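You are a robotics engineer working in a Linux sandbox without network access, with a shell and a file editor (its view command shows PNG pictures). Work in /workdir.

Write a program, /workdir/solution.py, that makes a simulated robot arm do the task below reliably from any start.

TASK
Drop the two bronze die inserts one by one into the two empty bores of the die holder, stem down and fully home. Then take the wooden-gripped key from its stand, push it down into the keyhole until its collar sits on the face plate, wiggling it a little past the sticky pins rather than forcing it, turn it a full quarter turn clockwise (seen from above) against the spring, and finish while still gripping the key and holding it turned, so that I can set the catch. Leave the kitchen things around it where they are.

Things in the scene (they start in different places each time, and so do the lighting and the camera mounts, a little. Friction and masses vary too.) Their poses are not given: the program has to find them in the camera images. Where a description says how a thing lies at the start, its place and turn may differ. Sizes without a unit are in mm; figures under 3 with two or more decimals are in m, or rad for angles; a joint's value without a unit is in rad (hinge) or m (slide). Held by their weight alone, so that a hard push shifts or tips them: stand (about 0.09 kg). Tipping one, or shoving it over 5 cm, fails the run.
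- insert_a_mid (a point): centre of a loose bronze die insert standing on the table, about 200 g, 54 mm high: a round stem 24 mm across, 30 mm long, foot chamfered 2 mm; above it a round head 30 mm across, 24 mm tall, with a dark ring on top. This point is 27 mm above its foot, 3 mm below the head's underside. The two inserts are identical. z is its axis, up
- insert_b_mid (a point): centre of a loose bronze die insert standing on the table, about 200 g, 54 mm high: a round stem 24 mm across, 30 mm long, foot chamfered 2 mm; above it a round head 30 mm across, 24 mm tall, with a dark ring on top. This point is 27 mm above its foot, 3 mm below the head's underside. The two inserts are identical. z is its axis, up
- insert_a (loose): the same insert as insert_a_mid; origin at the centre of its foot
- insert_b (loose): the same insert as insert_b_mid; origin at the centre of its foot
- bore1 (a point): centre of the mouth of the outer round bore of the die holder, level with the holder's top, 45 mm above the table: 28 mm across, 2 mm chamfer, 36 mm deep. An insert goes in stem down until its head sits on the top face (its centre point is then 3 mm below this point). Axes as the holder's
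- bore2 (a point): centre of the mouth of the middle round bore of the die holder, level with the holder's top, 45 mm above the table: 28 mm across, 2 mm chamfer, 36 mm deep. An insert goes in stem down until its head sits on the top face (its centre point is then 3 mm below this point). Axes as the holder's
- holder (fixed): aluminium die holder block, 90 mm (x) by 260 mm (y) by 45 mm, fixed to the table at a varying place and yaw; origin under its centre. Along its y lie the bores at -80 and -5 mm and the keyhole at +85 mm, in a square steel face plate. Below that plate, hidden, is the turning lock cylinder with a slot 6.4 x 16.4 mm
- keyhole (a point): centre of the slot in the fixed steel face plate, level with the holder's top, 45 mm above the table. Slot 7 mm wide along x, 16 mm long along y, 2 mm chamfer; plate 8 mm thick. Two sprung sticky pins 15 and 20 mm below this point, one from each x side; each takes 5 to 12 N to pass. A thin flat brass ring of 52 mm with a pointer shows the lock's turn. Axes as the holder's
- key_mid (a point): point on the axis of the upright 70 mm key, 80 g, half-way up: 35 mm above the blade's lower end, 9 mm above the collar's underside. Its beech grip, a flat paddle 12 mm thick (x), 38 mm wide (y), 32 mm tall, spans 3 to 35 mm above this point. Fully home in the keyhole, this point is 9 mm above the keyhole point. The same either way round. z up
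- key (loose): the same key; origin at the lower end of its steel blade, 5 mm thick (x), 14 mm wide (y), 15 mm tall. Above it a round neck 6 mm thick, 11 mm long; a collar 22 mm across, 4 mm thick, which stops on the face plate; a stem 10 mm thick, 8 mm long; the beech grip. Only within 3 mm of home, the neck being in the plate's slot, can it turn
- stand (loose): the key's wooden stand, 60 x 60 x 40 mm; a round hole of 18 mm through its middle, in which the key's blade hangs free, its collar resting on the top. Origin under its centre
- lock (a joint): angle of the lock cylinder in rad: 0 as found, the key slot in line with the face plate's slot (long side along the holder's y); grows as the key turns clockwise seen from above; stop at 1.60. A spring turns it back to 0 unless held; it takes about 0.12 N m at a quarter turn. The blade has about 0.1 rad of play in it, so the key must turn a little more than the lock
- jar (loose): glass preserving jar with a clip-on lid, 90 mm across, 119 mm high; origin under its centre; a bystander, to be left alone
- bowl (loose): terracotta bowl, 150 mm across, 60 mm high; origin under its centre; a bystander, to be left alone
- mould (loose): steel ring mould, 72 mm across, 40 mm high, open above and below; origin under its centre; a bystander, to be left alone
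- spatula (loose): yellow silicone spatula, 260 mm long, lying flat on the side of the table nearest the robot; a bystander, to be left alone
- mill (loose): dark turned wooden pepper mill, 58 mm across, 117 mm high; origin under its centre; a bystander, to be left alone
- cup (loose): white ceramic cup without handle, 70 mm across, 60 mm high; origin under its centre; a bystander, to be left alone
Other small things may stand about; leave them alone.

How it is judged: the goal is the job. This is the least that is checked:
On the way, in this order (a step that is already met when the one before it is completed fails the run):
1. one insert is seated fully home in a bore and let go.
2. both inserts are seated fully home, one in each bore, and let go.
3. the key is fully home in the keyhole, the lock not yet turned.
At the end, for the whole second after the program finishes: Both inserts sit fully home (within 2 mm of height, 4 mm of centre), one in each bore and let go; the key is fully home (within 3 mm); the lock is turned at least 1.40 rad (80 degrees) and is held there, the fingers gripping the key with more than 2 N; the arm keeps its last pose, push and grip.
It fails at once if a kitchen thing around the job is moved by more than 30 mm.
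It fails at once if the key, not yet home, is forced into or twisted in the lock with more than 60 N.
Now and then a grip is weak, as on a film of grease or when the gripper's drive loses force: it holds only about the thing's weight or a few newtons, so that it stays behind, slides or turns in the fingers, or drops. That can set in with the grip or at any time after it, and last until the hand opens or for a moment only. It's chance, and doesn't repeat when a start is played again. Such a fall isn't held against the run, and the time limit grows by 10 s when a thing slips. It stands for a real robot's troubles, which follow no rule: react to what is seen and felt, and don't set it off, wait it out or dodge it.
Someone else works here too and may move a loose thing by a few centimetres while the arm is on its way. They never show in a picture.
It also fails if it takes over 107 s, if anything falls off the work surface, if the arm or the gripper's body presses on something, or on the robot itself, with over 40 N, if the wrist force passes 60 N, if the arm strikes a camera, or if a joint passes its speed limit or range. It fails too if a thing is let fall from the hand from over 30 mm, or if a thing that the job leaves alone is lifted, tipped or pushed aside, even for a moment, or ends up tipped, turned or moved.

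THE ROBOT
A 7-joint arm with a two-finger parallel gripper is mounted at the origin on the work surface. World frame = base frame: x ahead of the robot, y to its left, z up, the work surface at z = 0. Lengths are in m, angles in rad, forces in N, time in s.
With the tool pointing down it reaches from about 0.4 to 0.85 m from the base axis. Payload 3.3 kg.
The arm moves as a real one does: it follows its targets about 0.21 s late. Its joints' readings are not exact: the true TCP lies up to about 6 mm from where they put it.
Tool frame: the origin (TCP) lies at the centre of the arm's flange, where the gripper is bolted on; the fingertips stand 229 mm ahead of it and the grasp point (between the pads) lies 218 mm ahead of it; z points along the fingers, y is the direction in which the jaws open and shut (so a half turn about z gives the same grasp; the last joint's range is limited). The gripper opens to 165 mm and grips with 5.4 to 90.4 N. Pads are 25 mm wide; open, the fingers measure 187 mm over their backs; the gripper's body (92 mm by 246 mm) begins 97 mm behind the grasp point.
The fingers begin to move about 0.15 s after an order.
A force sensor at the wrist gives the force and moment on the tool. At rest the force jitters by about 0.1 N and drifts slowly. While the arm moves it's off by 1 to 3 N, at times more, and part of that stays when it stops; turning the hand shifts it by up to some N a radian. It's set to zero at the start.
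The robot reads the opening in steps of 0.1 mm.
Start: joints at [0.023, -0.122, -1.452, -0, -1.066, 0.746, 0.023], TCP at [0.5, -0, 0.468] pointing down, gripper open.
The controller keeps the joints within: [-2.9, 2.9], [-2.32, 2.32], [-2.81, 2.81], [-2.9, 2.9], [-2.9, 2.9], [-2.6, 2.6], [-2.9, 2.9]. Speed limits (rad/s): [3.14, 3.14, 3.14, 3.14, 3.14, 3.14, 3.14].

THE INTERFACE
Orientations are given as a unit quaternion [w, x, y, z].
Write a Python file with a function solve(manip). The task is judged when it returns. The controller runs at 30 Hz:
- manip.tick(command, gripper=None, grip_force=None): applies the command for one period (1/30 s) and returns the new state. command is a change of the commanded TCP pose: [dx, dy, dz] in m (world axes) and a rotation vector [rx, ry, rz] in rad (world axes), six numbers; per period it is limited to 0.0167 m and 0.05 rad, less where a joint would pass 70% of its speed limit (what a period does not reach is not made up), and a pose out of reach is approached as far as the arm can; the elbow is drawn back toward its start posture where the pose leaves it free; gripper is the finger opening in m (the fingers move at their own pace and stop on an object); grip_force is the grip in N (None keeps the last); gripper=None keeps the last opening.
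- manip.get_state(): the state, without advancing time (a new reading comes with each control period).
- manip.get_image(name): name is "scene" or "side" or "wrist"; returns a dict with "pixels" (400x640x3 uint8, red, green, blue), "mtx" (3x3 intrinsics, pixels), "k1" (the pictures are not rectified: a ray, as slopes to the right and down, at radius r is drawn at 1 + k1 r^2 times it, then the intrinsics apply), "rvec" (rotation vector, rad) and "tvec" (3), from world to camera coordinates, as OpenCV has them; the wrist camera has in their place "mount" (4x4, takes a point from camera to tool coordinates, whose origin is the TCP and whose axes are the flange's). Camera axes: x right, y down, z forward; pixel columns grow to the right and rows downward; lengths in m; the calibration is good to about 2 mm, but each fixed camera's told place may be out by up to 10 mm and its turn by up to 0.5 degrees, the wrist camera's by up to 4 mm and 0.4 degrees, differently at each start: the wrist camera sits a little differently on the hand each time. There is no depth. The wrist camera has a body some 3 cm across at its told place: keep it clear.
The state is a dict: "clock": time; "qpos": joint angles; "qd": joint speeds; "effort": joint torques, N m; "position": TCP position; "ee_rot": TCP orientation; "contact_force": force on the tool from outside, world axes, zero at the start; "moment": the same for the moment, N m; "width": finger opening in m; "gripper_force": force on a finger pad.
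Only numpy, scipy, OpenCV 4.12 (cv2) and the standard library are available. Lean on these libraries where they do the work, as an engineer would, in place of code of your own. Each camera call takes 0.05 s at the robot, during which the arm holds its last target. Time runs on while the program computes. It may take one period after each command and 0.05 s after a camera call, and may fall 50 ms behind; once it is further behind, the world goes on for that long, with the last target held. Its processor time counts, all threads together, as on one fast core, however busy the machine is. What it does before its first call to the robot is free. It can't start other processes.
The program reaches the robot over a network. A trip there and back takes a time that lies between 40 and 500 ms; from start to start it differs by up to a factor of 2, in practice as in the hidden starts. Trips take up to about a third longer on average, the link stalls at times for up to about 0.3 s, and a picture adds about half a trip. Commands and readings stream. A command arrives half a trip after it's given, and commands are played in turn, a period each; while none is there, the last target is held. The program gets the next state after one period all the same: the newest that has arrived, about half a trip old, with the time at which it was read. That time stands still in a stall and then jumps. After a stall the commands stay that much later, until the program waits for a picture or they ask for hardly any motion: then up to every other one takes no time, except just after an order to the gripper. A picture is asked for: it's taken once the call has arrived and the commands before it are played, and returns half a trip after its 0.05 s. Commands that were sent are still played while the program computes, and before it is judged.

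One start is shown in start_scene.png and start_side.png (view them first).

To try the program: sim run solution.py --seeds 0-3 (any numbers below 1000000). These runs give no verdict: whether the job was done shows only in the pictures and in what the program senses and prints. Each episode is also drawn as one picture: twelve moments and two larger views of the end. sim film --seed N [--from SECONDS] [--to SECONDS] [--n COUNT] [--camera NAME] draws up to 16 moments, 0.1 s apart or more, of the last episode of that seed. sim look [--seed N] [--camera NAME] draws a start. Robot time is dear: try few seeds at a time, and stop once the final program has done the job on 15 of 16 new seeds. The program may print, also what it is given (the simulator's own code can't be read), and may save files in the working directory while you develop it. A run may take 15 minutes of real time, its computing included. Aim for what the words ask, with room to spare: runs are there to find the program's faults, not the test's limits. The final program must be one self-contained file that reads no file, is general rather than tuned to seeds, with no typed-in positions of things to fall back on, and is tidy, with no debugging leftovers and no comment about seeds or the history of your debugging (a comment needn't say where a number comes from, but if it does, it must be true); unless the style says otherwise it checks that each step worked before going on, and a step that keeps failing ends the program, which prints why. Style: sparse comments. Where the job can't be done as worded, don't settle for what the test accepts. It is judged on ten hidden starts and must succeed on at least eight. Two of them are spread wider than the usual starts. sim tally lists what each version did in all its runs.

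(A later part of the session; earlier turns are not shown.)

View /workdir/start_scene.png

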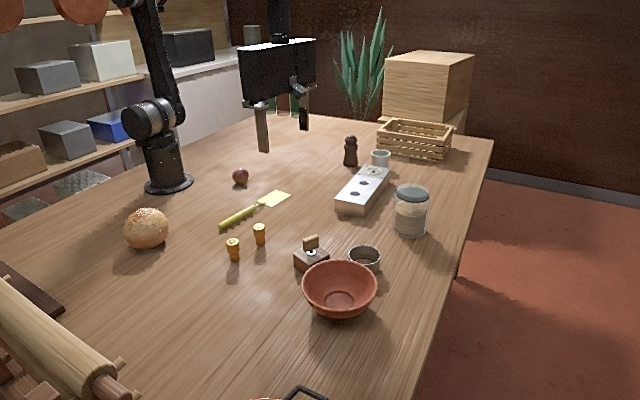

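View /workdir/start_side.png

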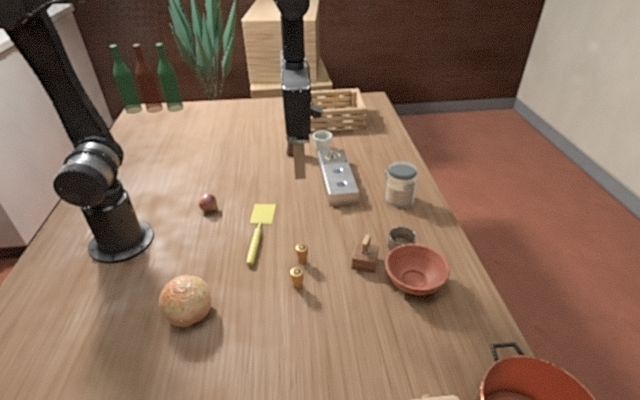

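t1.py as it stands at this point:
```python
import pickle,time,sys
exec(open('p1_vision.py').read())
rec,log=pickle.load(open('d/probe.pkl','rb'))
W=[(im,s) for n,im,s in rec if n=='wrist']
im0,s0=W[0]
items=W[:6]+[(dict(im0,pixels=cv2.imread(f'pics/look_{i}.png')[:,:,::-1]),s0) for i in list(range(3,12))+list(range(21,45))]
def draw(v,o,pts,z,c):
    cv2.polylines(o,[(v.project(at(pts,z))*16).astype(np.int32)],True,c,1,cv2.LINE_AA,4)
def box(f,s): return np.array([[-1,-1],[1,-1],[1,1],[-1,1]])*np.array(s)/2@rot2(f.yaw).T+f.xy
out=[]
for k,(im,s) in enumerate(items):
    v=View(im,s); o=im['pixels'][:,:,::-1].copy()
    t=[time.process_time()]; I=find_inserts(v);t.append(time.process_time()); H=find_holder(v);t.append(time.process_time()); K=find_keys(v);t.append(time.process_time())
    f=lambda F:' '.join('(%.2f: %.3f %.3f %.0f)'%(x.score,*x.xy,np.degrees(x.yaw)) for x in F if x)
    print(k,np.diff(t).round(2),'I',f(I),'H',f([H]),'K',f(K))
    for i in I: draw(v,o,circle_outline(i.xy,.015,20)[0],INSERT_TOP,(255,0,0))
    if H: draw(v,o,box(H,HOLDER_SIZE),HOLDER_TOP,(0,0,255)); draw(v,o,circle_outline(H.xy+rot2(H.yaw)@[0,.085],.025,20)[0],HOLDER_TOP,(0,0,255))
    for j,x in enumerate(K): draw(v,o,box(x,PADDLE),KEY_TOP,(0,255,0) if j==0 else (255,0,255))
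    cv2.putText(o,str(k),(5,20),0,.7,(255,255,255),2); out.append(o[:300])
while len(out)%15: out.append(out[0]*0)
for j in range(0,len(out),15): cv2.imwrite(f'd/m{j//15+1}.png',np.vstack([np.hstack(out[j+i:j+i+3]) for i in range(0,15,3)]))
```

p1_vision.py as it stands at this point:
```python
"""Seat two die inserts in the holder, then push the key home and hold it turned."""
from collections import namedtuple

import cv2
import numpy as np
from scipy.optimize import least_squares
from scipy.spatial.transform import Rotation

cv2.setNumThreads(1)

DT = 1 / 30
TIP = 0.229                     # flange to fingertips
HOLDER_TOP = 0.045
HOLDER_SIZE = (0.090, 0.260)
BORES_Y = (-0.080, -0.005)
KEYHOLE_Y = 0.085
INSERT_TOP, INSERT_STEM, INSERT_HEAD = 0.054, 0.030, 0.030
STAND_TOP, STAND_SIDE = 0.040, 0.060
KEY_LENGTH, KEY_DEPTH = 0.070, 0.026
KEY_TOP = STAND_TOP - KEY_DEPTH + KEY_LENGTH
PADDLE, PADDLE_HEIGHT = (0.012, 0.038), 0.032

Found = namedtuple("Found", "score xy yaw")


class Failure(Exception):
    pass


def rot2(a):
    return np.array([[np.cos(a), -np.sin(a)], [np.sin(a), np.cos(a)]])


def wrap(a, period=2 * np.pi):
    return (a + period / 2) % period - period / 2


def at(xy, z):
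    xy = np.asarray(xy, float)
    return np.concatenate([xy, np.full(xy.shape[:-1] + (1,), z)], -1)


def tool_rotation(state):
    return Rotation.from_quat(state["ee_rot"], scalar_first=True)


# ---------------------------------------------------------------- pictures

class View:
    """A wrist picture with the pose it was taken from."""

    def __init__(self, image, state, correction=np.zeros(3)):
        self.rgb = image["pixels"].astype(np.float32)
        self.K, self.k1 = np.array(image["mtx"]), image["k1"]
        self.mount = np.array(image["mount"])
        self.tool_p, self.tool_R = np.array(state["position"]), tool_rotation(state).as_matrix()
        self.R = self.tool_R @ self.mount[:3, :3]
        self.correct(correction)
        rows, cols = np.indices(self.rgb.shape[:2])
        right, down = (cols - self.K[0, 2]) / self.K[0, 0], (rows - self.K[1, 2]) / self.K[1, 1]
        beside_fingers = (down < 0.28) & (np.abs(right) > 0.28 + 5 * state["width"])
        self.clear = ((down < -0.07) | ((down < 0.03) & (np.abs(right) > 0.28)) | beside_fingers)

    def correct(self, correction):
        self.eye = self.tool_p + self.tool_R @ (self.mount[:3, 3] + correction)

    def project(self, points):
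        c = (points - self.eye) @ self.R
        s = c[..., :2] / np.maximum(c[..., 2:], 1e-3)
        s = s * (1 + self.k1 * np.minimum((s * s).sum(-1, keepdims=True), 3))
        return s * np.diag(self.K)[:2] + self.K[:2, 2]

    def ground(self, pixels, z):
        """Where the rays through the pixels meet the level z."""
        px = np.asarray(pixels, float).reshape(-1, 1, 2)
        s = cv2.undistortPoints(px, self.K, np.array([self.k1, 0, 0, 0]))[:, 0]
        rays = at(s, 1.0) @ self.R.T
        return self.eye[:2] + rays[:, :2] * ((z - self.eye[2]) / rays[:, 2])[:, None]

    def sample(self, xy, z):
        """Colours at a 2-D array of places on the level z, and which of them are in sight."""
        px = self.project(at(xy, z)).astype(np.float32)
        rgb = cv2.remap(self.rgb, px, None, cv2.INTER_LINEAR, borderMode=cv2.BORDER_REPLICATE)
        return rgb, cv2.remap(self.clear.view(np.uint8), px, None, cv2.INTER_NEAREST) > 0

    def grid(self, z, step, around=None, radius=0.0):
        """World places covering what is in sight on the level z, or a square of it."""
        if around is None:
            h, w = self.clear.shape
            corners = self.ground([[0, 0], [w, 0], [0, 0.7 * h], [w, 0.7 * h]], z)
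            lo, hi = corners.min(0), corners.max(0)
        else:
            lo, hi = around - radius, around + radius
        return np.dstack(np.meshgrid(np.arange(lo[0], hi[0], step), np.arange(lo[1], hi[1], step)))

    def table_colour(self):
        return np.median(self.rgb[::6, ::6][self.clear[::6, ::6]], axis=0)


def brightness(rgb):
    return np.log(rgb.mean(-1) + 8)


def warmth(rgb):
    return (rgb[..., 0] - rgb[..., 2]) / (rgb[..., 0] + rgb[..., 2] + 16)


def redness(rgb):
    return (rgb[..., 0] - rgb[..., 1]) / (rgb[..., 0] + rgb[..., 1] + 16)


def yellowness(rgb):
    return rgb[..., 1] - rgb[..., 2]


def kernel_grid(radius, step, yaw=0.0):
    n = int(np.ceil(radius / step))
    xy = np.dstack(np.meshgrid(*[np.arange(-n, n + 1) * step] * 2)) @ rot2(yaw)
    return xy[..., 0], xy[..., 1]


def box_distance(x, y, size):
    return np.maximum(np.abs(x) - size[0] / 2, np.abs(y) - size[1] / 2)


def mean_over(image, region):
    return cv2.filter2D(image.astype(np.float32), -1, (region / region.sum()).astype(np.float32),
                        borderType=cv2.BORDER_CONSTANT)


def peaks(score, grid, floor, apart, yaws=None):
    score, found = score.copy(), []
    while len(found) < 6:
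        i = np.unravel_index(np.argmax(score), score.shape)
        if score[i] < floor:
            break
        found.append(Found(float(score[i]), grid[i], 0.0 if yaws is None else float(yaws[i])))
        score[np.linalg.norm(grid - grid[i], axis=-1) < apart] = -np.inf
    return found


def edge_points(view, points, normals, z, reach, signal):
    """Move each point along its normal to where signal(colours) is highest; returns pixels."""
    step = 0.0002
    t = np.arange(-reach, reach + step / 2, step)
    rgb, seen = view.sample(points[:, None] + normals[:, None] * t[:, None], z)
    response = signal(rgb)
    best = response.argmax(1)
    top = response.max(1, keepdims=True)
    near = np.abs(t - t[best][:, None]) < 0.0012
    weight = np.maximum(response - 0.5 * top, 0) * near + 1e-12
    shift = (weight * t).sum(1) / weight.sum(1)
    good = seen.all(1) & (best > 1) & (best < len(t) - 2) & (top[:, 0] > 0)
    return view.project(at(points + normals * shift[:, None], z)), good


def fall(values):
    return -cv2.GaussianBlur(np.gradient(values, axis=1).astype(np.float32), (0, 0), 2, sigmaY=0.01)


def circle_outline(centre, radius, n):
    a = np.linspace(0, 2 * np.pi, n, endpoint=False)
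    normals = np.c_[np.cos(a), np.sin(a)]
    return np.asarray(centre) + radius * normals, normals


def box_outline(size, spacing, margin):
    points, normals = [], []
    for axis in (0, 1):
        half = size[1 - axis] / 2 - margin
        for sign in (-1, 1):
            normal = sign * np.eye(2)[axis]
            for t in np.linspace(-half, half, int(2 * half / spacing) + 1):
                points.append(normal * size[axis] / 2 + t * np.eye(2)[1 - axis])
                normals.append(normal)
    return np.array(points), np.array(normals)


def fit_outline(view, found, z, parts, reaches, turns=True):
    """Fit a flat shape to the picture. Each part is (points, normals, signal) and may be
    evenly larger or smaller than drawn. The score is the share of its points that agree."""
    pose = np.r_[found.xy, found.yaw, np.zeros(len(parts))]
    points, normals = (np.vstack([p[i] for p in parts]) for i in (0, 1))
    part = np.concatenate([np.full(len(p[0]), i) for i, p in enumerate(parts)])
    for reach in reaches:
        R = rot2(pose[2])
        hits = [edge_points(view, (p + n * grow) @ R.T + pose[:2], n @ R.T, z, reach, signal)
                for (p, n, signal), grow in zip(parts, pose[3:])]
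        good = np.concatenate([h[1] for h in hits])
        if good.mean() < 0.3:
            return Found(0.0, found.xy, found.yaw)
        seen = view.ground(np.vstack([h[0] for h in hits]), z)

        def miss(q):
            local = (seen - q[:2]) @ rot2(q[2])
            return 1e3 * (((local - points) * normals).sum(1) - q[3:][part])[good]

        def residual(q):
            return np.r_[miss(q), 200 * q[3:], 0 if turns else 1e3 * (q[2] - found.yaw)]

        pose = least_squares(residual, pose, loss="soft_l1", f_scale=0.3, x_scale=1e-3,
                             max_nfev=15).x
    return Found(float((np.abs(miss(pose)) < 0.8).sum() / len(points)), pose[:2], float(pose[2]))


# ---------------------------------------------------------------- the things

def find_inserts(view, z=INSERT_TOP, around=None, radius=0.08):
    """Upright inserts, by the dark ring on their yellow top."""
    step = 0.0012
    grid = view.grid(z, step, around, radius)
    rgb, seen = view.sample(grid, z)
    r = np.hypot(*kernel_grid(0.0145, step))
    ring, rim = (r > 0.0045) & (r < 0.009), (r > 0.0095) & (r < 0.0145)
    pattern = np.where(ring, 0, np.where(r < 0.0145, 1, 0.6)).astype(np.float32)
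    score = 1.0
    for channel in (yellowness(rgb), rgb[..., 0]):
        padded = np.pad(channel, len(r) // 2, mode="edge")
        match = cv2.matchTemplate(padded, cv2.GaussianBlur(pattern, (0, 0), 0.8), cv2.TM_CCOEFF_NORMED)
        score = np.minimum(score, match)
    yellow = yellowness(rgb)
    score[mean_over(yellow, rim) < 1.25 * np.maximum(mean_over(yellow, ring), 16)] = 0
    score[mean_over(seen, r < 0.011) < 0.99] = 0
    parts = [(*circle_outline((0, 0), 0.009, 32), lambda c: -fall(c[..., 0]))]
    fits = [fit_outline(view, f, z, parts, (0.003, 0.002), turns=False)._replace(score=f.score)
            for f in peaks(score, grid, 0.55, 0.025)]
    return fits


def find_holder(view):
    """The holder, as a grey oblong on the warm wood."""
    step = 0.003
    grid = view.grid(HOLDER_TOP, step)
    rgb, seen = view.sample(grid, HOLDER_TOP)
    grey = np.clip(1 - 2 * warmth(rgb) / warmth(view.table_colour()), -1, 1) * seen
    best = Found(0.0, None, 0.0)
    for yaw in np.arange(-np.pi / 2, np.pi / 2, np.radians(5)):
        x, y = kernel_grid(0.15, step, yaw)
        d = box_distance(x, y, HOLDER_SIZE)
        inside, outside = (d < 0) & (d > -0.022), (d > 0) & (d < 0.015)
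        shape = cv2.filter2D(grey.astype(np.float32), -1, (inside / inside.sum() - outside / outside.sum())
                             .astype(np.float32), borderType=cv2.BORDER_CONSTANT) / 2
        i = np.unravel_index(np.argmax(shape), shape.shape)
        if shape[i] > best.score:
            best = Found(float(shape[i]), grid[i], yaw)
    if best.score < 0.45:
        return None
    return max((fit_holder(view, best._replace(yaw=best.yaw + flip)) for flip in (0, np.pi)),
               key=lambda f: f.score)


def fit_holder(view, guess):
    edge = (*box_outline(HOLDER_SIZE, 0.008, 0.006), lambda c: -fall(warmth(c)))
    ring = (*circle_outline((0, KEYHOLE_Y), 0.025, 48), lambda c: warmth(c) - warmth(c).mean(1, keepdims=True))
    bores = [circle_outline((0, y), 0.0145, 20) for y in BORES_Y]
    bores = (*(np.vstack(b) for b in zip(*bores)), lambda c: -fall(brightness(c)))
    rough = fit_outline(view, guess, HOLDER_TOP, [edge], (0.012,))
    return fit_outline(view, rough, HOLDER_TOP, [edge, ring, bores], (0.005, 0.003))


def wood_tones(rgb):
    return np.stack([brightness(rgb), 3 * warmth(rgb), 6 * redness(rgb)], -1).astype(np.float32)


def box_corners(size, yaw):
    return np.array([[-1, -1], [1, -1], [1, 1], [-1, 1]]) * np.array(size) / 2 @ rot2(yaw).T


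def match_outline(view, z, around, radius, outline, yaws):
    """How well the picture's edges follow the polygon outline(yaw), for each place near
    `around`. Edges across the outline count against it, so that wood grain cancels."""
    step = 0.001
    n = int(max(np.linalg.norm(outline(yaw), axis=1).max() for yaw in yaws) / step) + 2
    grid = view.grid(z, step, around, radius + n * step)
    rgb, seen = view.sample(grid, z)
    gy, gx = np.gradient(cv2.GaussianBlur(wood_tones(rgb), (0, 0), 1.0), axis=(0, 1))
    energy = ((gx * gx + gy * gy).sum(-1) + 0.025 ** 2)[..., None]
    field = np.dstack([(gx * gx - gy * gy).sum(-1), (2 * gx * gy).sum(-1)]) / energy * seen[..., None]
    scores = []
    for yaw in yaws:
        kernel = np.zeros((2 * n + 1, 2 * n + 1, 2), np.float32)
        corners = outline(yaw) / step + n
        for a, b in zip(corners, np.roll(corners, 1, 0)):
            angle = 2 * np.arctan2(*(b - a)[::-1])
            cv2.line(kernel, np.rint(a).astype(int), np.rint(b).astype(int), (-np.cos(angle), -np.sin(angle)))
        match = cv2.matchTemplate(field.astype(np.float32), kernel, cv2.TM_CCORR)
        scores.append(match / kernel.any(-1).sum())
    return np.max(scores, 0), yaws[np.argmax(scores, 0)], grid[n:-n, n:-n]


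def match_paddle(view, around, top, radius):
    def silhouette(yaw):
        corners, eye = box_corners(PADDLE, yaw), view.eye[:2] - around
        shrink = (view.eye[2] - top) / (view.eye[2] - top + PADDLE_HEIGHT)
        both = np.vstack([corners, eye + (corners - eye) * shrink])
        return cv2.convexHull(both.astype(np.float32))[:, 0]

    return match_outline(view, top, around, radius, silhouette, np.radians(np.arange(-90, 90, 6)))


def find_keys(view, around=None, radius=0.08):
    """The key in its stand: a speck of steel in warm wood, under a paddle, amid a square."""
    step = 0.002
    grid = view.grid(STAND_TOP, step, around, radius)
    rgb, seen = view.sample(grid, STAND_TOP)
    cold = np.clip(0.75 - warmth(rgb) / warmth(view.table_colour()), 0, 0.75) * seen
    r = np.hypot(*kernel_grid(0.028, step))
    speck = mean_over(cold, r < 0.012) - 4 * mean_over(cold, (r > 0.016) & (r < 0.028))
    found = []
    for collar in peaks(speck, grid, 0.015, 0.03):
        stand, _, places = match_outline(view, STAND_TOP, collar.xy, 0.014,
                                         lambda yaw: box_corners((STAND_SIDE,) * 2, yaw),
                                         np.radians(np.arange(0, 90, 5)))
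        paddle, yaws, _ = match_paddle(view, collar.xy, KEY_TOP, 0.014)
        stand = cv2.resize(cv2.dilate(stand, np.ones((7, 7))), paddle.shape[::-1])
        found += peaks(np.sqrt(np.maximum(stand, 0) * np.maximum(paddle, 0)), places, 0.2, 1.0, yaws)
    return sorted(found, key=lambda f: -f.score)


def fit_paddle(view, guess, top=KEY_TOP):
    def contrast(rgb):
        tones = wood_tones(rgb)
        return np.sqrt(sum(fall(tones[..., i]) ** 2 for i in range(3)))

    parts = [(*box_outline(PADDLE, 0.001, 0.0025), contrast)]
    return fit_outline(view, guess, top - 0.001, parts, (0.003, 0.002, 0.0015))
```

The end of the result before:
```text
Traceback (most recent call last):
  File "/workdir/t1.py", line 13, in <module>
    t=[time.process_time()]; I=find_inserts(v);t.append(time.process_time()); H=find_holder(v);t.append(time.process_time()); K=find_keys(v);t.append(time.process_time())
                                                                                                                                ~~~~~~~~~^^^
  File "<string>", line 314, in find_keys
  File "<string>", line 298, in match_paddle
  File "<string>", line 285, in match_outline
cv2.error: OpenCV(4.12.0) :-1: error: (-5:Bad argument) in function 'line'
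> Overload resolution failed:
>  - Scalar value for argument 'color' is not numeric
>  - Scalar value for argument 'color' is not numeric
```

```bash
cd /workdir; python3 - <<'E'
s=open('p1_vision.py').read()
s=s.replace("angle = 2 * np.arctan2(*(b - a)[::-1])","angle = 2 * float(np.arctan2(*(b - a)[::-1]))")
s=s.replace('''        if around is None:
            h, w = self.clear.shape
            corners = self.ground([[0, 0], [w, 0], [0, 0.7 * h], [w, 0.7 * h]], z)
            lo, hi = corners.min(0), corners.max(0)
        else:
            lo, hi = around - radius, around + radius
''','''        if around is not None:
            return around + np.dstack(kernel_grid(radius, step))
        h, w = self.clear.shape
        corners = self.ground([[0, 0], [w, 0], [0, 0.7 * h], [w, 0.7 * h]], z)
        lo, hi = corners.min(0), corners.max(0)
''').replace("n = int(np.ceil(radius / step))","n = round(radius / step)").replace("stand = cv2.resize(cv2.dilate(stand, np.ones((7, 7))), paddle.shape[::-1])","stand = cv2.dilate(stand, np.ones((7, 7)))")
open('p1_vision.py','w').write(s)
E
OPENBLAS_NUM_THREADS=1 python3 t1.py | sed 's/I .* K/K/'
```

```text
0 [0.16 0.3  0.68] K (0.58: 0.606 -0.352 -30) (0.23: 0.600 0.321 18)
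1 [0.15 0.24 0.17] K (0.61: 0.605 -0.352 -30)
2 [0.14 0.29 0.68] K (0.26: 0.466 0.443 12)
3 [0.12 0.15 0.35] K (0.23: 0.621 0.330 36)
4 [0.13 0.14 0.53] K (0.58: 0.606 -0.354 -30) (0.26: 0.601 0.053 0)
5 [0.16 0.18 0.31] K (0.33: 0.736 -0.079 0) (0.27: 0.760 -0.097 6)
6 [0.16 0.29 0.95] K (0.57: 0.689 -0.193 -12) (0.28: 0.627 0.374 -12) (0.26: 0.687 -0.125 -90) (0.22: 0.702 -0.066 30) (0.21: 0.719 0.077 6)
7 [0.19 0.32 0.51] K (0.63: 0.610 -0.297 -24)
8 [0.16 0.22 0.22] K (0.63: 0.534 -0.291 6)
9 [0.18 0.31 0.64] K (0.60: 0.614 -0.111 6) (0.21: 0.697 -0.067 0) (0.20: 0.709 -0.103 66)
10 [0.17 0.37 0.82] K (0.70: 0.583 -0.063 12) (0.27: 0.544 0.400 6) (0.26: 0.603 0.382 12)
11 [0.18 0.28 0.18] K (0.65: 0.671 -0.136 24)
12 [0.15 0.36 0.2 ] K (0.59: 0.511 -0.156 24)
13 [0.15 0.34 0.89] K (0.61: 0.545 -0.275 -6) (0.34: 0.704 -0.158 -84) (0.28: 0.693 -0.096 -48)
14 [0.18 0.29 0.91] K (0.51: 0.647 -0.145 36) (0.25: 0.509 0.328 -24) (0.25: 0.515 0.281 6) (0.20: 0.707 -0.108 0)
15 [0.15 0.32 0.54] K (0.59: 0.684 -0.106 54) (0.26: 0.592 0.224 6)
16 [0.13 0.24 0.7 ] K (0.67: 0.571 -0.300 6) (0.30: 0.702 -0.168 0) (0.23: 0.702 -0.107 -42)
17 [0.17 0.31 0.4 ] K (0.49: 0.615 -0.204 -6) (0.24: 0.688 0.363 6)
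18 [0.21 0.3  0.61] K (0.64: 0.687 -0.212 -6)
19 [0.15 0.27 0.89] K (0.25: 0.695 -0.098 -84) (0.22: 0.700 -0.168 78)
20 [0.17 0.28 0.54] K (0.48: 0.702 -0.151 42) (0.27: 0.492 0.404 24)
21 [0.16 0.38 0.55] K (0.58: 0.544 -0.162 12) (0.21: 0.699 -0.103 -42) (0.20: 0.679 -0.147 48)
22 [0.14 0.33 0.68] K (0.50: 0.640 -0.169 -30) (0.22: 0.705 -0.090 -6)
23 [0.17 0.33 0.33] K (0.52: 0.592 -0.242 -18) (0.23: 0.540 0.303 0)
24 [0.15 0.22 1.02] K (0.53: 0.605 -0.209 18)
25 [0.17 0.32 0.97] K (0.60: 0.557 -0.259 -6) (0.26: 0.617 0.382 -66)
26 [0.19 0.35 0.49] K (0.63: 0.582 -0.230 0)
27 [0.16 0.21 0.77] K (0.53: 0.692 -0.135 48) (0.21: 0.483 0.358 18) (0.21: 0.618 0.381 -90)
28 [0.15 0.32 0.91] K (0.51: 0.555 -0.331 -6) (0.25: 0.640 0.375 -90)
29 [0.2  0.24 1.  ] K (0.63: 0.659 -0.185 0) (0.29: 0.707 -0.120 -72) (0.23: 0.683 -0.064 -48)
30 [0.21 0.33 1.04] K (0.54: 0.614 -0.277 -12) (0.30: 0.619 0.369 18) (0.20: 0.699 -0.104 -18) (0.20: 0.706 0.052 24)
31 [0.14 0.3  1.04] K (0.55: 0.566 -0.164 12) (0.23: 0.702 -0.166 -90) (0.23: 0.653 0.266 -60)
32 [0.18 0.33 0.56] K (0.57: 0.554 -0.265 -24) (0.21: 0.708 0.161 -42)
33 [0.2  0.31 1.06] K (0.54: 0.656 -0.267 -18) (0.25: 0.703 -0.082 -90) (0.24: 0.688 -0.045 -24)
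34 [0.2  0.26 0.58] K (0.59: 0.625 -0.229 0) (0.20: 0.613 0.252 6)
35 [0.19 0.39 0.66] K (0.55: 0.569 -0.247 30) (0.27: 0.501 0.383 12)
36 [0.2  0.36 0.79] K (0.57: 0.556 -0.299 -12) (0.21: 0.720 -0.066 -6)
37 [0.2  0.41 0.87] K (0.58: 0.562 -0.206 -6) (0.26: 0.705 -0.166 -78) (0.21: 0.702 -0.127 -18)
38 [0.13 0.29 1.13] K (0.62: 0.544 -0.333 6) (0.29: 0.621 0.354 -42) (0.20: 0.611 0.391 72)
```

```bash
cd /workdir; python3 - <<'E'
s=open('p1_vision.py').read()
s=s.replace('''Found = namedtuple("Found", "score xy yaw")''','''Found = namedtuple("Found", "score xy yaw miss", defaults=[None])''')
s=s.replace("def peaks(score, grid, floor, apart, yaws=None):","def peaks(score, grid, floor, apart, yaws=None, most=12):").replace("len(found) < 6","len(found) < most")
a=s.index("        seen = view.ground(np.vstack"); b=s.index("# ---------------------------------------------------------------- the things")
s=s[:a]+'''        pixels = np.vstack([h[0] for h in hits])
        seen = view.ground(pixels, z)

        def miss(q, places=None):
            local = ((view.ground(pixels, z) if places is None else places) - q[:2]) @ rot2(q[2])
            return 1e3 * (((local - points) * normals).sum(1) - q[3:][part])[good]

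        def residual(q):
            return np.r_[miss(q, seen), 200 * q[3:], 0 if turns else 1e3 * (q[2] - found.yaw)]

        pose = least_squares(residual, pose, loss="soft_l1", f_scale=0.3, x_scale=1e-3,
                             max_nfev=15).x
    return Found(float((np.abs(miss(pose)) < 0.8).sum() / len(points)), pose[:2], float(pose[2]), miss)


'''+s[b:]
s=s.replace('''        paddle, yaws, _ = match_paddle''','''        if stand.max() < 0.28:
            continue
        paddle, yaws, _ = match_paddle''').replace("places, 0.2, 1.0, yaws)","places, 0.38, 1.0, yaws)")
s=s.replace('''def wood_tones''','''def calibrate(views, holder):
    """From pictures of the holder with the hand turned differently: the holder's pose and
    the camera's true place on the hand, relative to the told one."""
    fits = [fit_holder(view, holder) for view in views]
    if min(f.score for f in fits) < 0.25:
        return None, None

    def residual(q):
        for view in views:
            view.correct(q[:3])
        return np.concatenate([f.miss(q[3:]) for f in fits] + [100 * q[:3], 200 * q[6:]])

    q = least_squares(residual, np.r_[0, 0, 0, fits[0].xy, fits[0].yaw, 0, 0, 0], loss="soft_l1",
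                      f_scale=0.3, x_scale=1e-3, max_nfev=30).x
    return Found(float(np.mean(np.abs(residual(q)) < 0.8)), q[3:5], q[5]), q[:3]


def wood_tones''',1)
open('p1_vision.py','w').write(s)
E
cat > p2_robot.py <<'E'


def freest_yaw(view, centre, obstacles, preferred):
    """The hand's yaw at which the open fingers have most room beside an insert."""
    z = 0.035
    grid = view.grid(z, 0.002, centre, 0.06)
    rgb, seen = view.sample(grid, z)
    table = view.table_colour()
    odd = (np.abs(warmth(rgb) - warmth(table)) > 0.12) | (np.abs(redness(rgb) - redness(table)) > 0.04)
    taken = 0.5 * (odd & seen)
    for xy, yaw, size in obstacles:
        taken += box_distance(*np.moveaxis((grid - xy) @ rot2(yaw), -1, 0), size) < 0

    def cost(yaw):
        x, y = np.moveaxis((grid - centre) @ rot2(yaw), -1, 0)
        gap = box_distance(x, np.abs(y) - (INSERT_OPENING + FINGER[1]) / 2, FINGER)
        weight = np.exp(-np.maximum(gap, 0) / 0.006) * (np.hypot(x, y) > 0.02)
        return (taken * weight).sum() / weight.sum() + 0.015 * abs(yaw - preferred)

    return min(preferred + np.radians(np.arange(-90, 91, 10)), key=cost)


# ---------------------------------------------------------------- the arm

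class Dropped(Exception):
    pass


def pointing_down(yaw):
    return Rotation.from_euler("z", yaw) * Rotation.from_euler("y", np.pi)


class Arm:
    """Moves the point between the fingertips. Yaw 0 has the camera on the far side."""

    def __init__(self, manip):
        self.manip, self.state = manip, manip.get_state()
        self.tip, self.yaw = self.measured_tip(), 0.0
        self.opening = self.squeeze = self.holding = None
        self.delay = 0.3
        self.correction = np.zeros(3)

    def measured_tip(self):
        return self.state["position"] + tool_rotation(self.state).apply([0, 0, TIP])

    def measured_yaw(self):
        turn = tool_rotation(self.state) * pointing_down(self.yaw).inv()
        return self.yaw + turn.as_rotvec()[2]

    def command(self, tip, yaw):
        step = np.r_[tip - self.tip, 0, 0, yaw - self.yaw]
        self.state = self.manip.tick(step, self.opening, self.squeeze)
        self.tip, self.yaw = np.array(tip, float), yaw
        if self.holding and self.state["width"] < 0.5 * self.holding:
            self.holding = None
            raise Dropped

    def wait(self, seconds):
        for _ in range(round(seconds / DT)):
            self.command(self.tip, self.yaw)

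    def wait_for(self, condition, timeout):
        for _ in range(round((timeout + self.delay) / DT)):
            if condition():
                return True
            self.wait(DT)
        return condition()

    def mean(self, name, seconds=0.15):
        values = []
        for _ in range(round(seconds / DT)):
            self.wait(DT)
            values.append(self.state[name])
        return np.mean(values, 0)

    def move(self, tip, yaw=None, speed=0.35):
        start, start_yaw = self.tip, self.yaw
        shift, turn = tip - start, 0.0 if yaw is None else yaw - start_yaw
        distance = np.linalg.norm(shift)
        duration = max(1.5 * distance / speed, 1.5 * abs(turn) / 1.35, np.sqrt(6 * distance / 2.0), DT)
        for u in np.linspace(0, 1, int(np.ceil(duration / DT)) + 1)[1:]:
            u = u * u * (3 - 2 * u)
            self.command(start + u * shift, start_yaw + u * turn)

    def rise(self, z):
        if self.tip[2] < z:
            self.move(at(self.tip[:2], z))

    def still(self):
        return np.abs(self.state["qd"]).max() < 0.012

    def adopt_measured_pose(self):
        """Motion that the controller cut short is not made up, so start afresh from the reading."""
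        if np.linalg.norm(self.measured_tip() - self.tip) > 0.0015 or abs(self.measured_yaw() - self.yaw) > 0.01:
            self.tip, self.yaw = self.measured_tip(), self.measured_yaw()

    def settle(self):
        """Wait until the arm rests on its target in free air."""
        tip, yaw = self.tip, self.yaw
        for _ in range(2):
            if self.wait_for(lambda: self.still() and np.linalg.norm(self.measured_tip() - tip) < 0.001
                             and abs(self.measured_yaw() - yaw) < 0.01, 1.2):
                return
            self.adopt_measured_pose()
            self.move(tip, yaw)

    def look(self):
        self.wait(0.35)
        for _ in range(4):
            before = self.state["clock"]
            image = self.manip.get_image("wrist")
            self.state = self.manip.get_state()
            self.delay = float(np.clip((self.state["clock"] - before - 0.05) / 1.5, 0.1, 0.8))
            if np.abs(self.state["qd"]).max() < 0.03:
                break
            self.wait(0.1)
        self.adopt_measured_pose()
        return View(image, self.state, self.correction)

    def look_at(self, xy, yaw, z=TRAVEL, ahead=CAMERA_AHEAD):
        self.rise(min(z, TRAVEL))
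        self.move(at(xy - rot2(yaw) @ [ahead, 0], z), yaw)
        return self.look()

    def lower(self, z, limit=6.0):
        """Down to z; False if something is in the way. The target never leads the reading by
        more than LEAD, which bounds the force however late the readings come."""
        zero = self.state["contact_force"][2]
        for _ in range(round(8 / DT)):
            now = self.measured_tip()[2]
            if self.state["contact_force"][2] - zero > limit:
                self.command(at(self.tip[:2], now), self.yaw)
                return False
            if now < z + 0.001:
                return True
            target = min(self.tip[2], max(z, now - LEAD, self.tip[2] - 0.03 * DT))
            self.command(at(self.tip[:2], target), self.yaw)
        return False

    def grip(self, width, force):
        """Close on a thing of this width; False if it is not there."""
        self.opening, self.squeeze = 0.0, force
        self.wait_for(lambda: self.state["width"] < width + 0.003, 1.0)
        self.wait_for(lambda: self.state["gripper_force"] > 0.6 * force, 0.2)
        self.wait(0.1)
        self.holding = width if abs(self.state["width"] - width) < 0.003 else None
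        return self.holding is not None

    def release(self, opening):
        self.opening, self.holding = opening, None
        self.wait_for(lambda: self.state["width"] > opening - 0.006, 1.0)


# ---------------------------------------------------------------- the job

class Job:
    def __init__(self, manip):
        self.arm = Arm(manip)
        self.holder, self.key, self.inserts = None, None, []
        self.filled = [False, False]

    def say(self, text):
        print(f"{self.arm.state['clock']:5.1f} s: {text}")

    def on_holder(self, y):
        return self.holder.xy + rot2(self.holder.yaw) @ [0, y]

    def note(self, view):
        """Add what a picture shows of the things still missing."""
        if self.holder is None:
            holder = find_holder(view)
            self.holder = holder if holder and holder.score > 0.5 else None
        if self.key is None:
            self.key = next(iter(find_keys(view)), None)
        if not all(self.filled):
            for insert in find_inserts(view):
                known = self.inserts + [self.on_holder(y) for y, full in zip(BORES_Y, self.filled) if full]
                if all(np.linalg.norm(insert.xy - xy) > 0.045 for xy in known):
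                    self.inserts.append(insert.xy)

    def search(self, done):
        for xy in SEARCH_VIEWS:
            if not done():
                self.note(self.arm.look_at(np.array(xy), 0.0, SEARCH_HEIGHT))
        return done()

    def survey(self):
        self.arm.opening = INSERT_OPENING
        self.note(self.arm.look())
        self.search(lambda: self.holder and self.key and len(self.inserts) >= 2)
        if self.holder is None:
            raise Failure("the holder was not found")
        for z in (TRAVEL, TRAVEL + 0.04):
            spot = at(self.on_holder(KEYHOLE_Y) + rot2(self.holder.yaw) @ [-0.075, -0.060], z)
            views = []
            for yaw in (self.holder.yaw + np.pi / 2, self.holder.yaw):
                self.arm.move(spot, yaw)
                views.append(self.arm.look())
            holder, correction = calibrate(views[::-1], self.holder)
            if holder and holder.score > 0.6:
                self.holder, self.arm.correction = holder, correction
                self.say(f"holder at {holder.xy.round(4)}, camera off by {(1e3 * correction).round(1)} mm {holder.score:.2f}")
                return
        raise Failure("the close pictures of the holder do not agree")

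    # ------------------------------------------------------------ inserts

    def pick_insert(self):
        arm = self.arm
        if not self.search(lambda: self.inserts):
            raise Failure("no upright insert was found")
        xy = self.inserts.pop(int(np.argmin([np.linalg.norm(p - arm.tip[:2]) for p in self.inserts])))
        arm.opening = INSERT_OPENING
        view = arm.look_at(xy, 0.0)
        seen = sorted(find_inserts(view, around=xy), key=lambda f: np.linalg.norm(f.xy - xy))
        if not seen:
            self.say("the insert is no longer there")
            return False
        self.say(f"insert at {seen[0].xy.round(4)}, expected {xy.round(4)}")
        xy = seen[0].xy
        obstacles = [(self.holder.xy, self.holder.yaw, HOLDER_SIZE)]
        obstacles += [(f.xy, 0.0, (0.034, 0.034)) for f in seen[1:]]
        obstacles += [(self.key.xy, yaw, (0.066, 0.066)) for yaw in (0, np.pi / 4) if self.key]
        yaw = freest_yaw(view, xy, obstacles, 0.0)
        arm.move(at(xy, 0.10), yaw)
        arm.move(at(xy, INSERT_TOP + 0.007))
        arm.settle()
        if arm.lower(INSERT_GRASP) and arm.grip(INSERT_HEAD, 30):
            return True
        self.say("the grasp of the insert failed")
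        arm.release(INSERT_OPENING)
        self.inserts.append(xy)
        return False

    def seat_insert(self, bore):
        arm = self.arm
        seated = arm.measured_tip()[2] + HOLDER_TOP - INSERT_STEM
        mouth = seated + INSERT_STEM
        arm.rise(TRAVEL)
        arm.move(at(bore, TRAVEL))
        for offset in search_pattern(0.005, 0.005):
            arm.move(at(bore + offset, mouth + 0.008))
            arm.settle()
            touched = not arm.lower(seated - 0.005, 5.0)
            height = arm.measured_tip()[2] - seated
            self.say(f"insert stopped {1e3 * height:.1f} mm above home {touched} {arm.state['contact_force'].round(1)}")
            if height < INSERT_STEM - 0.008:
                arm.release(INSERT_OPENING)
                return
            arm.rise(mouth + 0.008)
        raise Failure("the insert does not enter the bore")

    def check_bores(self):
        middle = self.on_holder(np.mean(BORES_Y))
        view = self.arm.look_at(middle, self.arm.yaw)
        seen = find_inserts(view, HOLDER_TOP + INSERT_TOP - INSERT_STEM, middle)
        self.filled = [any(np.linalg.norm(f.xy - self.on_holder(y)) < 0.0045 for f in seen) for y in BORES_Y]
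        self.say(f"{sum(self.filled)} of 2 inserts seated {[(1e3*min(np.linalg.norm(f.xy - self.on_holder(y)) for y in BORES_Y)).round(1) for f in seen]}")

    def place_inserts(self):
        for _ in range(7):
            try:
                if self.pick_insert():
                    self.seat_insert(self.on_holder(BORES_Y[1 if not self.filled[1] else 0]))
                    self.check_bores()
            except Dropped:
                self.say(f"the insert slipped out of the hand {self.arm.measured_tip()}")
                self.arm.opening = INSERT_OPENING
                self.note(self.arm.look_at(self.arm.measured_tip()[:2], 0.0, SEARCH_HEIGHT))
            if all(self.filled):
                return
        raise Failure("the inserts could not be seated")

    # ------------------------------------------------------------ key

    def key_yaw(self, key):
        """The hand's yaw that puts the pads on the paddle's flats, within the last joint's range."""
        middle = np.arctan2(key.xy[1], key.xy[0]) + 0.9
        return middle + wrap(key.yaw + np.pi / 2 - middle, np.pi)

    def pick_key(self):
        arm = self.arm
        arm.opening = KEY_OPENING
        for _ in range(4):
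            if not self.search(lambda: self.key):
                raise Failure("the key was not found in its stand")
            view = arm.look_at(self.key.xy, self.key_yaw(self.key))
            self.key = next(iter(find_keys(view, self.key.xy)), None)
            if self.key is None:
                continue
            fit = fit_paddle(view, self.key)
            self.say(f"key {self.key[:3]} fit {fit[:3]} eye {view.eye}")
            off_axis = np.abs((fit.xy - view.eye[:2]) @ rot2(fit.yaw))
            if fit.score > 0.6 and off_axis[0] < 0.007 and off_axis[1] < 0.015:
                self.key = fit
                break
        else:
            return False
        arm.move(at(self.key.xy, KEY_TOP + 0.025), self.key_yaw(self.key))
        arm.move(at(self.key.xy, KEY_TOP + 0.007))
        arm.settle()
        if arm.lower(KEY_TOP - KEY_GRASP) and arm.grip(PADDLE[0], KEY_SQUEEZE):
            return True
        self.say("the grasp of the key failed")
        arm.release(KEY_OPENING)
        return False

    def push_key(self, xy, home, zero):
        """Press the key down, wiggling while it resists. Returns how far above `home` it came to
        a firm stop, or None if the fingers slid down it."""
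        arm, yaw = self.arm, self.arm.yaw
        z, phase, amplitude, heights = arm.tip[2], 0.0, 0.0, []
        for _ in range(round(12 / DT)):
            now, force = arm.measured_tip()[2], arm.state["contact_force"][2] - zero
            if now < home - 0.007:
                return None
            limit = 9.0 if now > home + KEY_DEPTH - 0.004 else KEY_PUSH
            heights = heights + [now] if force > limit - 2 else []
            patience = 0.4 if abs(now - home) < 0.003 else 1.5
            recent = heights[-round(patience / DT):]
            if len(recent) * DT > patience - DT / 2 and np.ptp(recent) < 0.0003:
                break
            if force < limit:
                speed = 0.016 if force < 3 else 0.007 if force < limit - 7 else 0.003
                z = min(z, max(z - speed * DT, now - LEAD))
            elif force > limit + 8:
                z += 0.002 * DT
            phase += 2 * np.pi * 1.5 * DT
            amplitude = np.clip(amplitude + (0.2 if force > 2.5 and now > home + 0.002 else -0.1), 0, 1)
            sway = rot2(yaw) @ [0, 0.0006 * amplitude * np.cos(phase)]
            arm.command(at(xy + sway, z), yaw + 0.035 * amplitude * np.sin(phase))
        arm.move(at(xy, z), yaw)
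        return arm.measured_tip()[2] - home

    def turn_key(self, zero):
        """Turn the key a quarter turn; True if the spring is then felt against a firm grip."""
        arm, yaw = self.arm, self.arm.yaw
        now, force = arm.measured_tip()[2], arm.state["contact_force"][2] - zero
        arm.move(at(arm.tip[:2], now + (arm.tip[2] - now) * min(1.0, KEY_HOLD / max(force, 1.0))))
        arm.squeeze = 15
        arm.wait(0.3)
        torque_zero = arm.mean("moment")[2]
        arm.move(arm.tip, yaw - 0.3)
        arm.wait_for(lambda: arm.measured_yaw() < yaw - 0.27, 0.6)
        self.say(f"first turn {arm.state['moment'][2] - torque_zero:.3f} {arm.state['width']:.4f}")
        if abs(arm.state["moment"][2] - torque_zero) > 0.2 or arm.state["width"] > PADDLE[0] + 0.002:
            return False
        arm.squeeze = KEY_SQUEEZE
        arm.move(arm.tip, yaw - KEY_TURN)
        arm.wait_for(lambda: arm.still() and arm.measured_yaw() < yaw - KEY_TURN + 0.05, 1.0)
        torque = arm.mean("moment", 0.3)[2] - torque_zero
        self.say(f"key turned {yaw - arm.measured_yaw():.2f} rad against {torque:.2f} N m")
        return (torque > 0.06 and yaw - arm.measured_yaw() > KEY_TURN - 0.1
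                and arm.state["width"] < PADDLE[0] + 0.001 and arm.state["gripper_force"] > 10)

    def work_lock(self):
        arm = self.arm
        home = arm.measured_tip()[2] + HOLDER_TOP - STAND_TOP
        keyhole, yaw = self.on_holder(KEYHOLE_Y), self.holder.yaw + np.pi / 2
        arm.rise(TRAVEL + 0.02)
        arm.move(at(keyhole, TRAVEL + 0.02), yaw)
        for offset in search_pattern(0.003, 0.003):
            xy = keyhole + rot2(yaw) @ offset
            arm.move(at(xy, home + KEY_DEPTH + 0.006))
            arm.settle()
            zero = arm.mean("contact_force")[2]
            height = self.push_key(xy, home, zero)
            self.say(f"key stopped {height} {arm.state['contact_force']}")
            if height is None or height < KEY_DEPTH - 0.005:
                break
            arm.rise(home + KEY_DEPTH + 0.006)
        else:
            raise Failure("the key does not enter the keyhole")
        for _ in range(4):
            if height is not None and height < 0.008 and self.turn_key(zero):
                return
            self.say("the key is not home or has slipped; gripping it anew")
            arm.move(at(xy, arm.measured_tip()[2]), yaw)
            arm.wait(0.3)
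            arm.release(KEY_OPENING)
            arm.move(at(xy, home + 0.004))
            arm.settle()
            zero = arm.mean("contact_force")[2]
            if not arm.grip(PADDLE[0], KEY_SQUEEZE):
                raise Dropped
            height = self.push_key(xy, home - 0.004, zero)
        raise Failure("the key could not be pushed home and turned")

    def set_key(self):
        for _ in range(5):
            try:
                if self.pick_key():
                    return self.work_lock()
            except Dropped:
                self.say(f"the key slipped out of the hand {self.arm.measured_tip()}")
        raise Failure("the key could not be brought to the lock")


def search_pattern(dx, dy):
    return np.array([(0, 0), (0, 1), (0, -1), (1, 0), (-1, 0), (1, 1), (-1, 1), (-1, -1), (1, -1)]) * (dx, dy)


def solve(manip):
    job = Job(manip)
    try:
        job.survey()
        job.place_inserts()
        job.set_key()
        job.say("done: holding the key turned")
    except Failure as reason:
        job.say(f"stopped: {reason}")
E
python3 - <<'E'
s=open('/workdir/p1_vision.py').read()
s=s.replace('''
Found = namedtuple''','''FINGER = (0.025, 0.011)
CAMERA_AHEAD = 0.079

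TRAVEL = 0.135                  # fingertip height that clears the kitchen things
SEARCH_HEIGHT = 0.27
SEARCH_VIEWS = [(0.47, -0.18), (0.50, 0.15), (0.66, -0.18), (0.66, 0.15), (0.38, -0.33), (0.43, 0.0)]
LEAD = 0.008
INSERT_OPENING, INSERT_GRASP = 0.054, 0.037
KEY_OPENING, KEY_GRASP = 0.045, 0.022
KEY_SQUEEZE, KEY_PUSH, KEY_HOLD = 60.0, 22.0, 7.0
KEY_TURN = np.pi / 2 + 0.1      # a quarter turn and the blade's play

Found = namedtuple''',1)
open('/workdir/solution.py','w').write(s+open('/workdir/p2_robot.py').read())
E
cat > wrap.txt <<'E'

_solve = solve
def solve(manip):
    import pickle, time, traceback
    rec, log = [], []
    class M:
        def get_state(s): return manip.get_state()
        def get_image(s, n):
            im = manip.get_image(n); rec.append((n, im, manip.get_state())); return im
        def tick(s, c, g=None, f=None):
            st = manip.tick(c, g, f); log.append((np.array(c), g, f, st)); return st
    name = 'd/run_%d.pkl' % int(time.time()*1000)
    print(name)
    try: _solve(M())
    except Exception: print(traceback.format_exc())
    finally: pickle.dump((rec, log), open(name, 'wb'))
E
cat > dev.sh <<'E'
cat solution.py wrap.txt $2 > dev.py; sim run dev.py --seeds $1
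E
sh dev.sh 0
```

```text
seed 0: ran (76.08 s, 0.38 s of it while the program computed)
  peaks (forces smoothed over 0.04 s; joint_speed as a share of its limit): {'wrist_N': 34.75, 'joint_speed': 0.47}
  printed:
    d/run_1799218940925.pkl
      9.2 s: holder at [0.5011 0.2158], camera off by [-2.4 -0.3  0.9] mm 0.74
     11.8 s: insert at [ 0.547 -0.166], expected [ 0.5444 -0.1644]
     21.8 s: insert stopped -0.2 mm above home True [0.2 0.7 3.5]
     24.0 s: 1 of 2 inserts seated [np.float64(1.8)]
     26.8 s: insert at [ 0.3791 -0.1841], expected [ 0.378 -0.182]
     36.7 s: insert stopped 0.2 mm above home True [ 1.  -0.2  4.1]
     38.9 s: 2 of 2 inserts seated [np.float64(1.1), np.float64(1.3)]
     42.4 s: key (0.6816582064920955, array([ 0.60744505, -0.35357666]), -0.6283185307179586) fit (0.7261904761904762, array([ 0.6071827, -0.3537943]), -0.6064876439328948) eye [ 0.6103914  -0.35145989  0.3429057 ]
     47.2 s: the key slipped out of the hand [ 0.60614122 -0.35378201  0.09386508]
     48.4 s: key (0.7085339118827715, array([ 0.6041827, -0.3527943]), -0.6283185307179586) fit (0.7619047619047619, array([ 0.60465315, -0.35219628]), -0.6103225593965365) eye [ 0.61171461 -0.35374096  0.34420928]
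     55.2 s: the key slipped out of the hand [ 0.60334989 -0.35176636  0.09391712]
     56.4 s: key (0.7142592618586358, array([ 0.60265315, -0.35019628]), -0.6283185307179586) fit (0.6785714285714286, array([ 0.6023351 , -0.35047734]), -0.5953318660105491) eye [ 0.60922468 -0.35174015  0.3443959 ]
     70.6 s: key stopped -0.0006614770663965208 [-8.91796395 -4.59912843 34.01880859]
     72.0 s: first turn 0.134 0.0120
     74.6 s: key turned 1.67 rad against 0.24 N m
     74.6 s: done: holding the key turned
seed 0 drawn, picture: /workdir/pics/film_3_0.png
1 run
```

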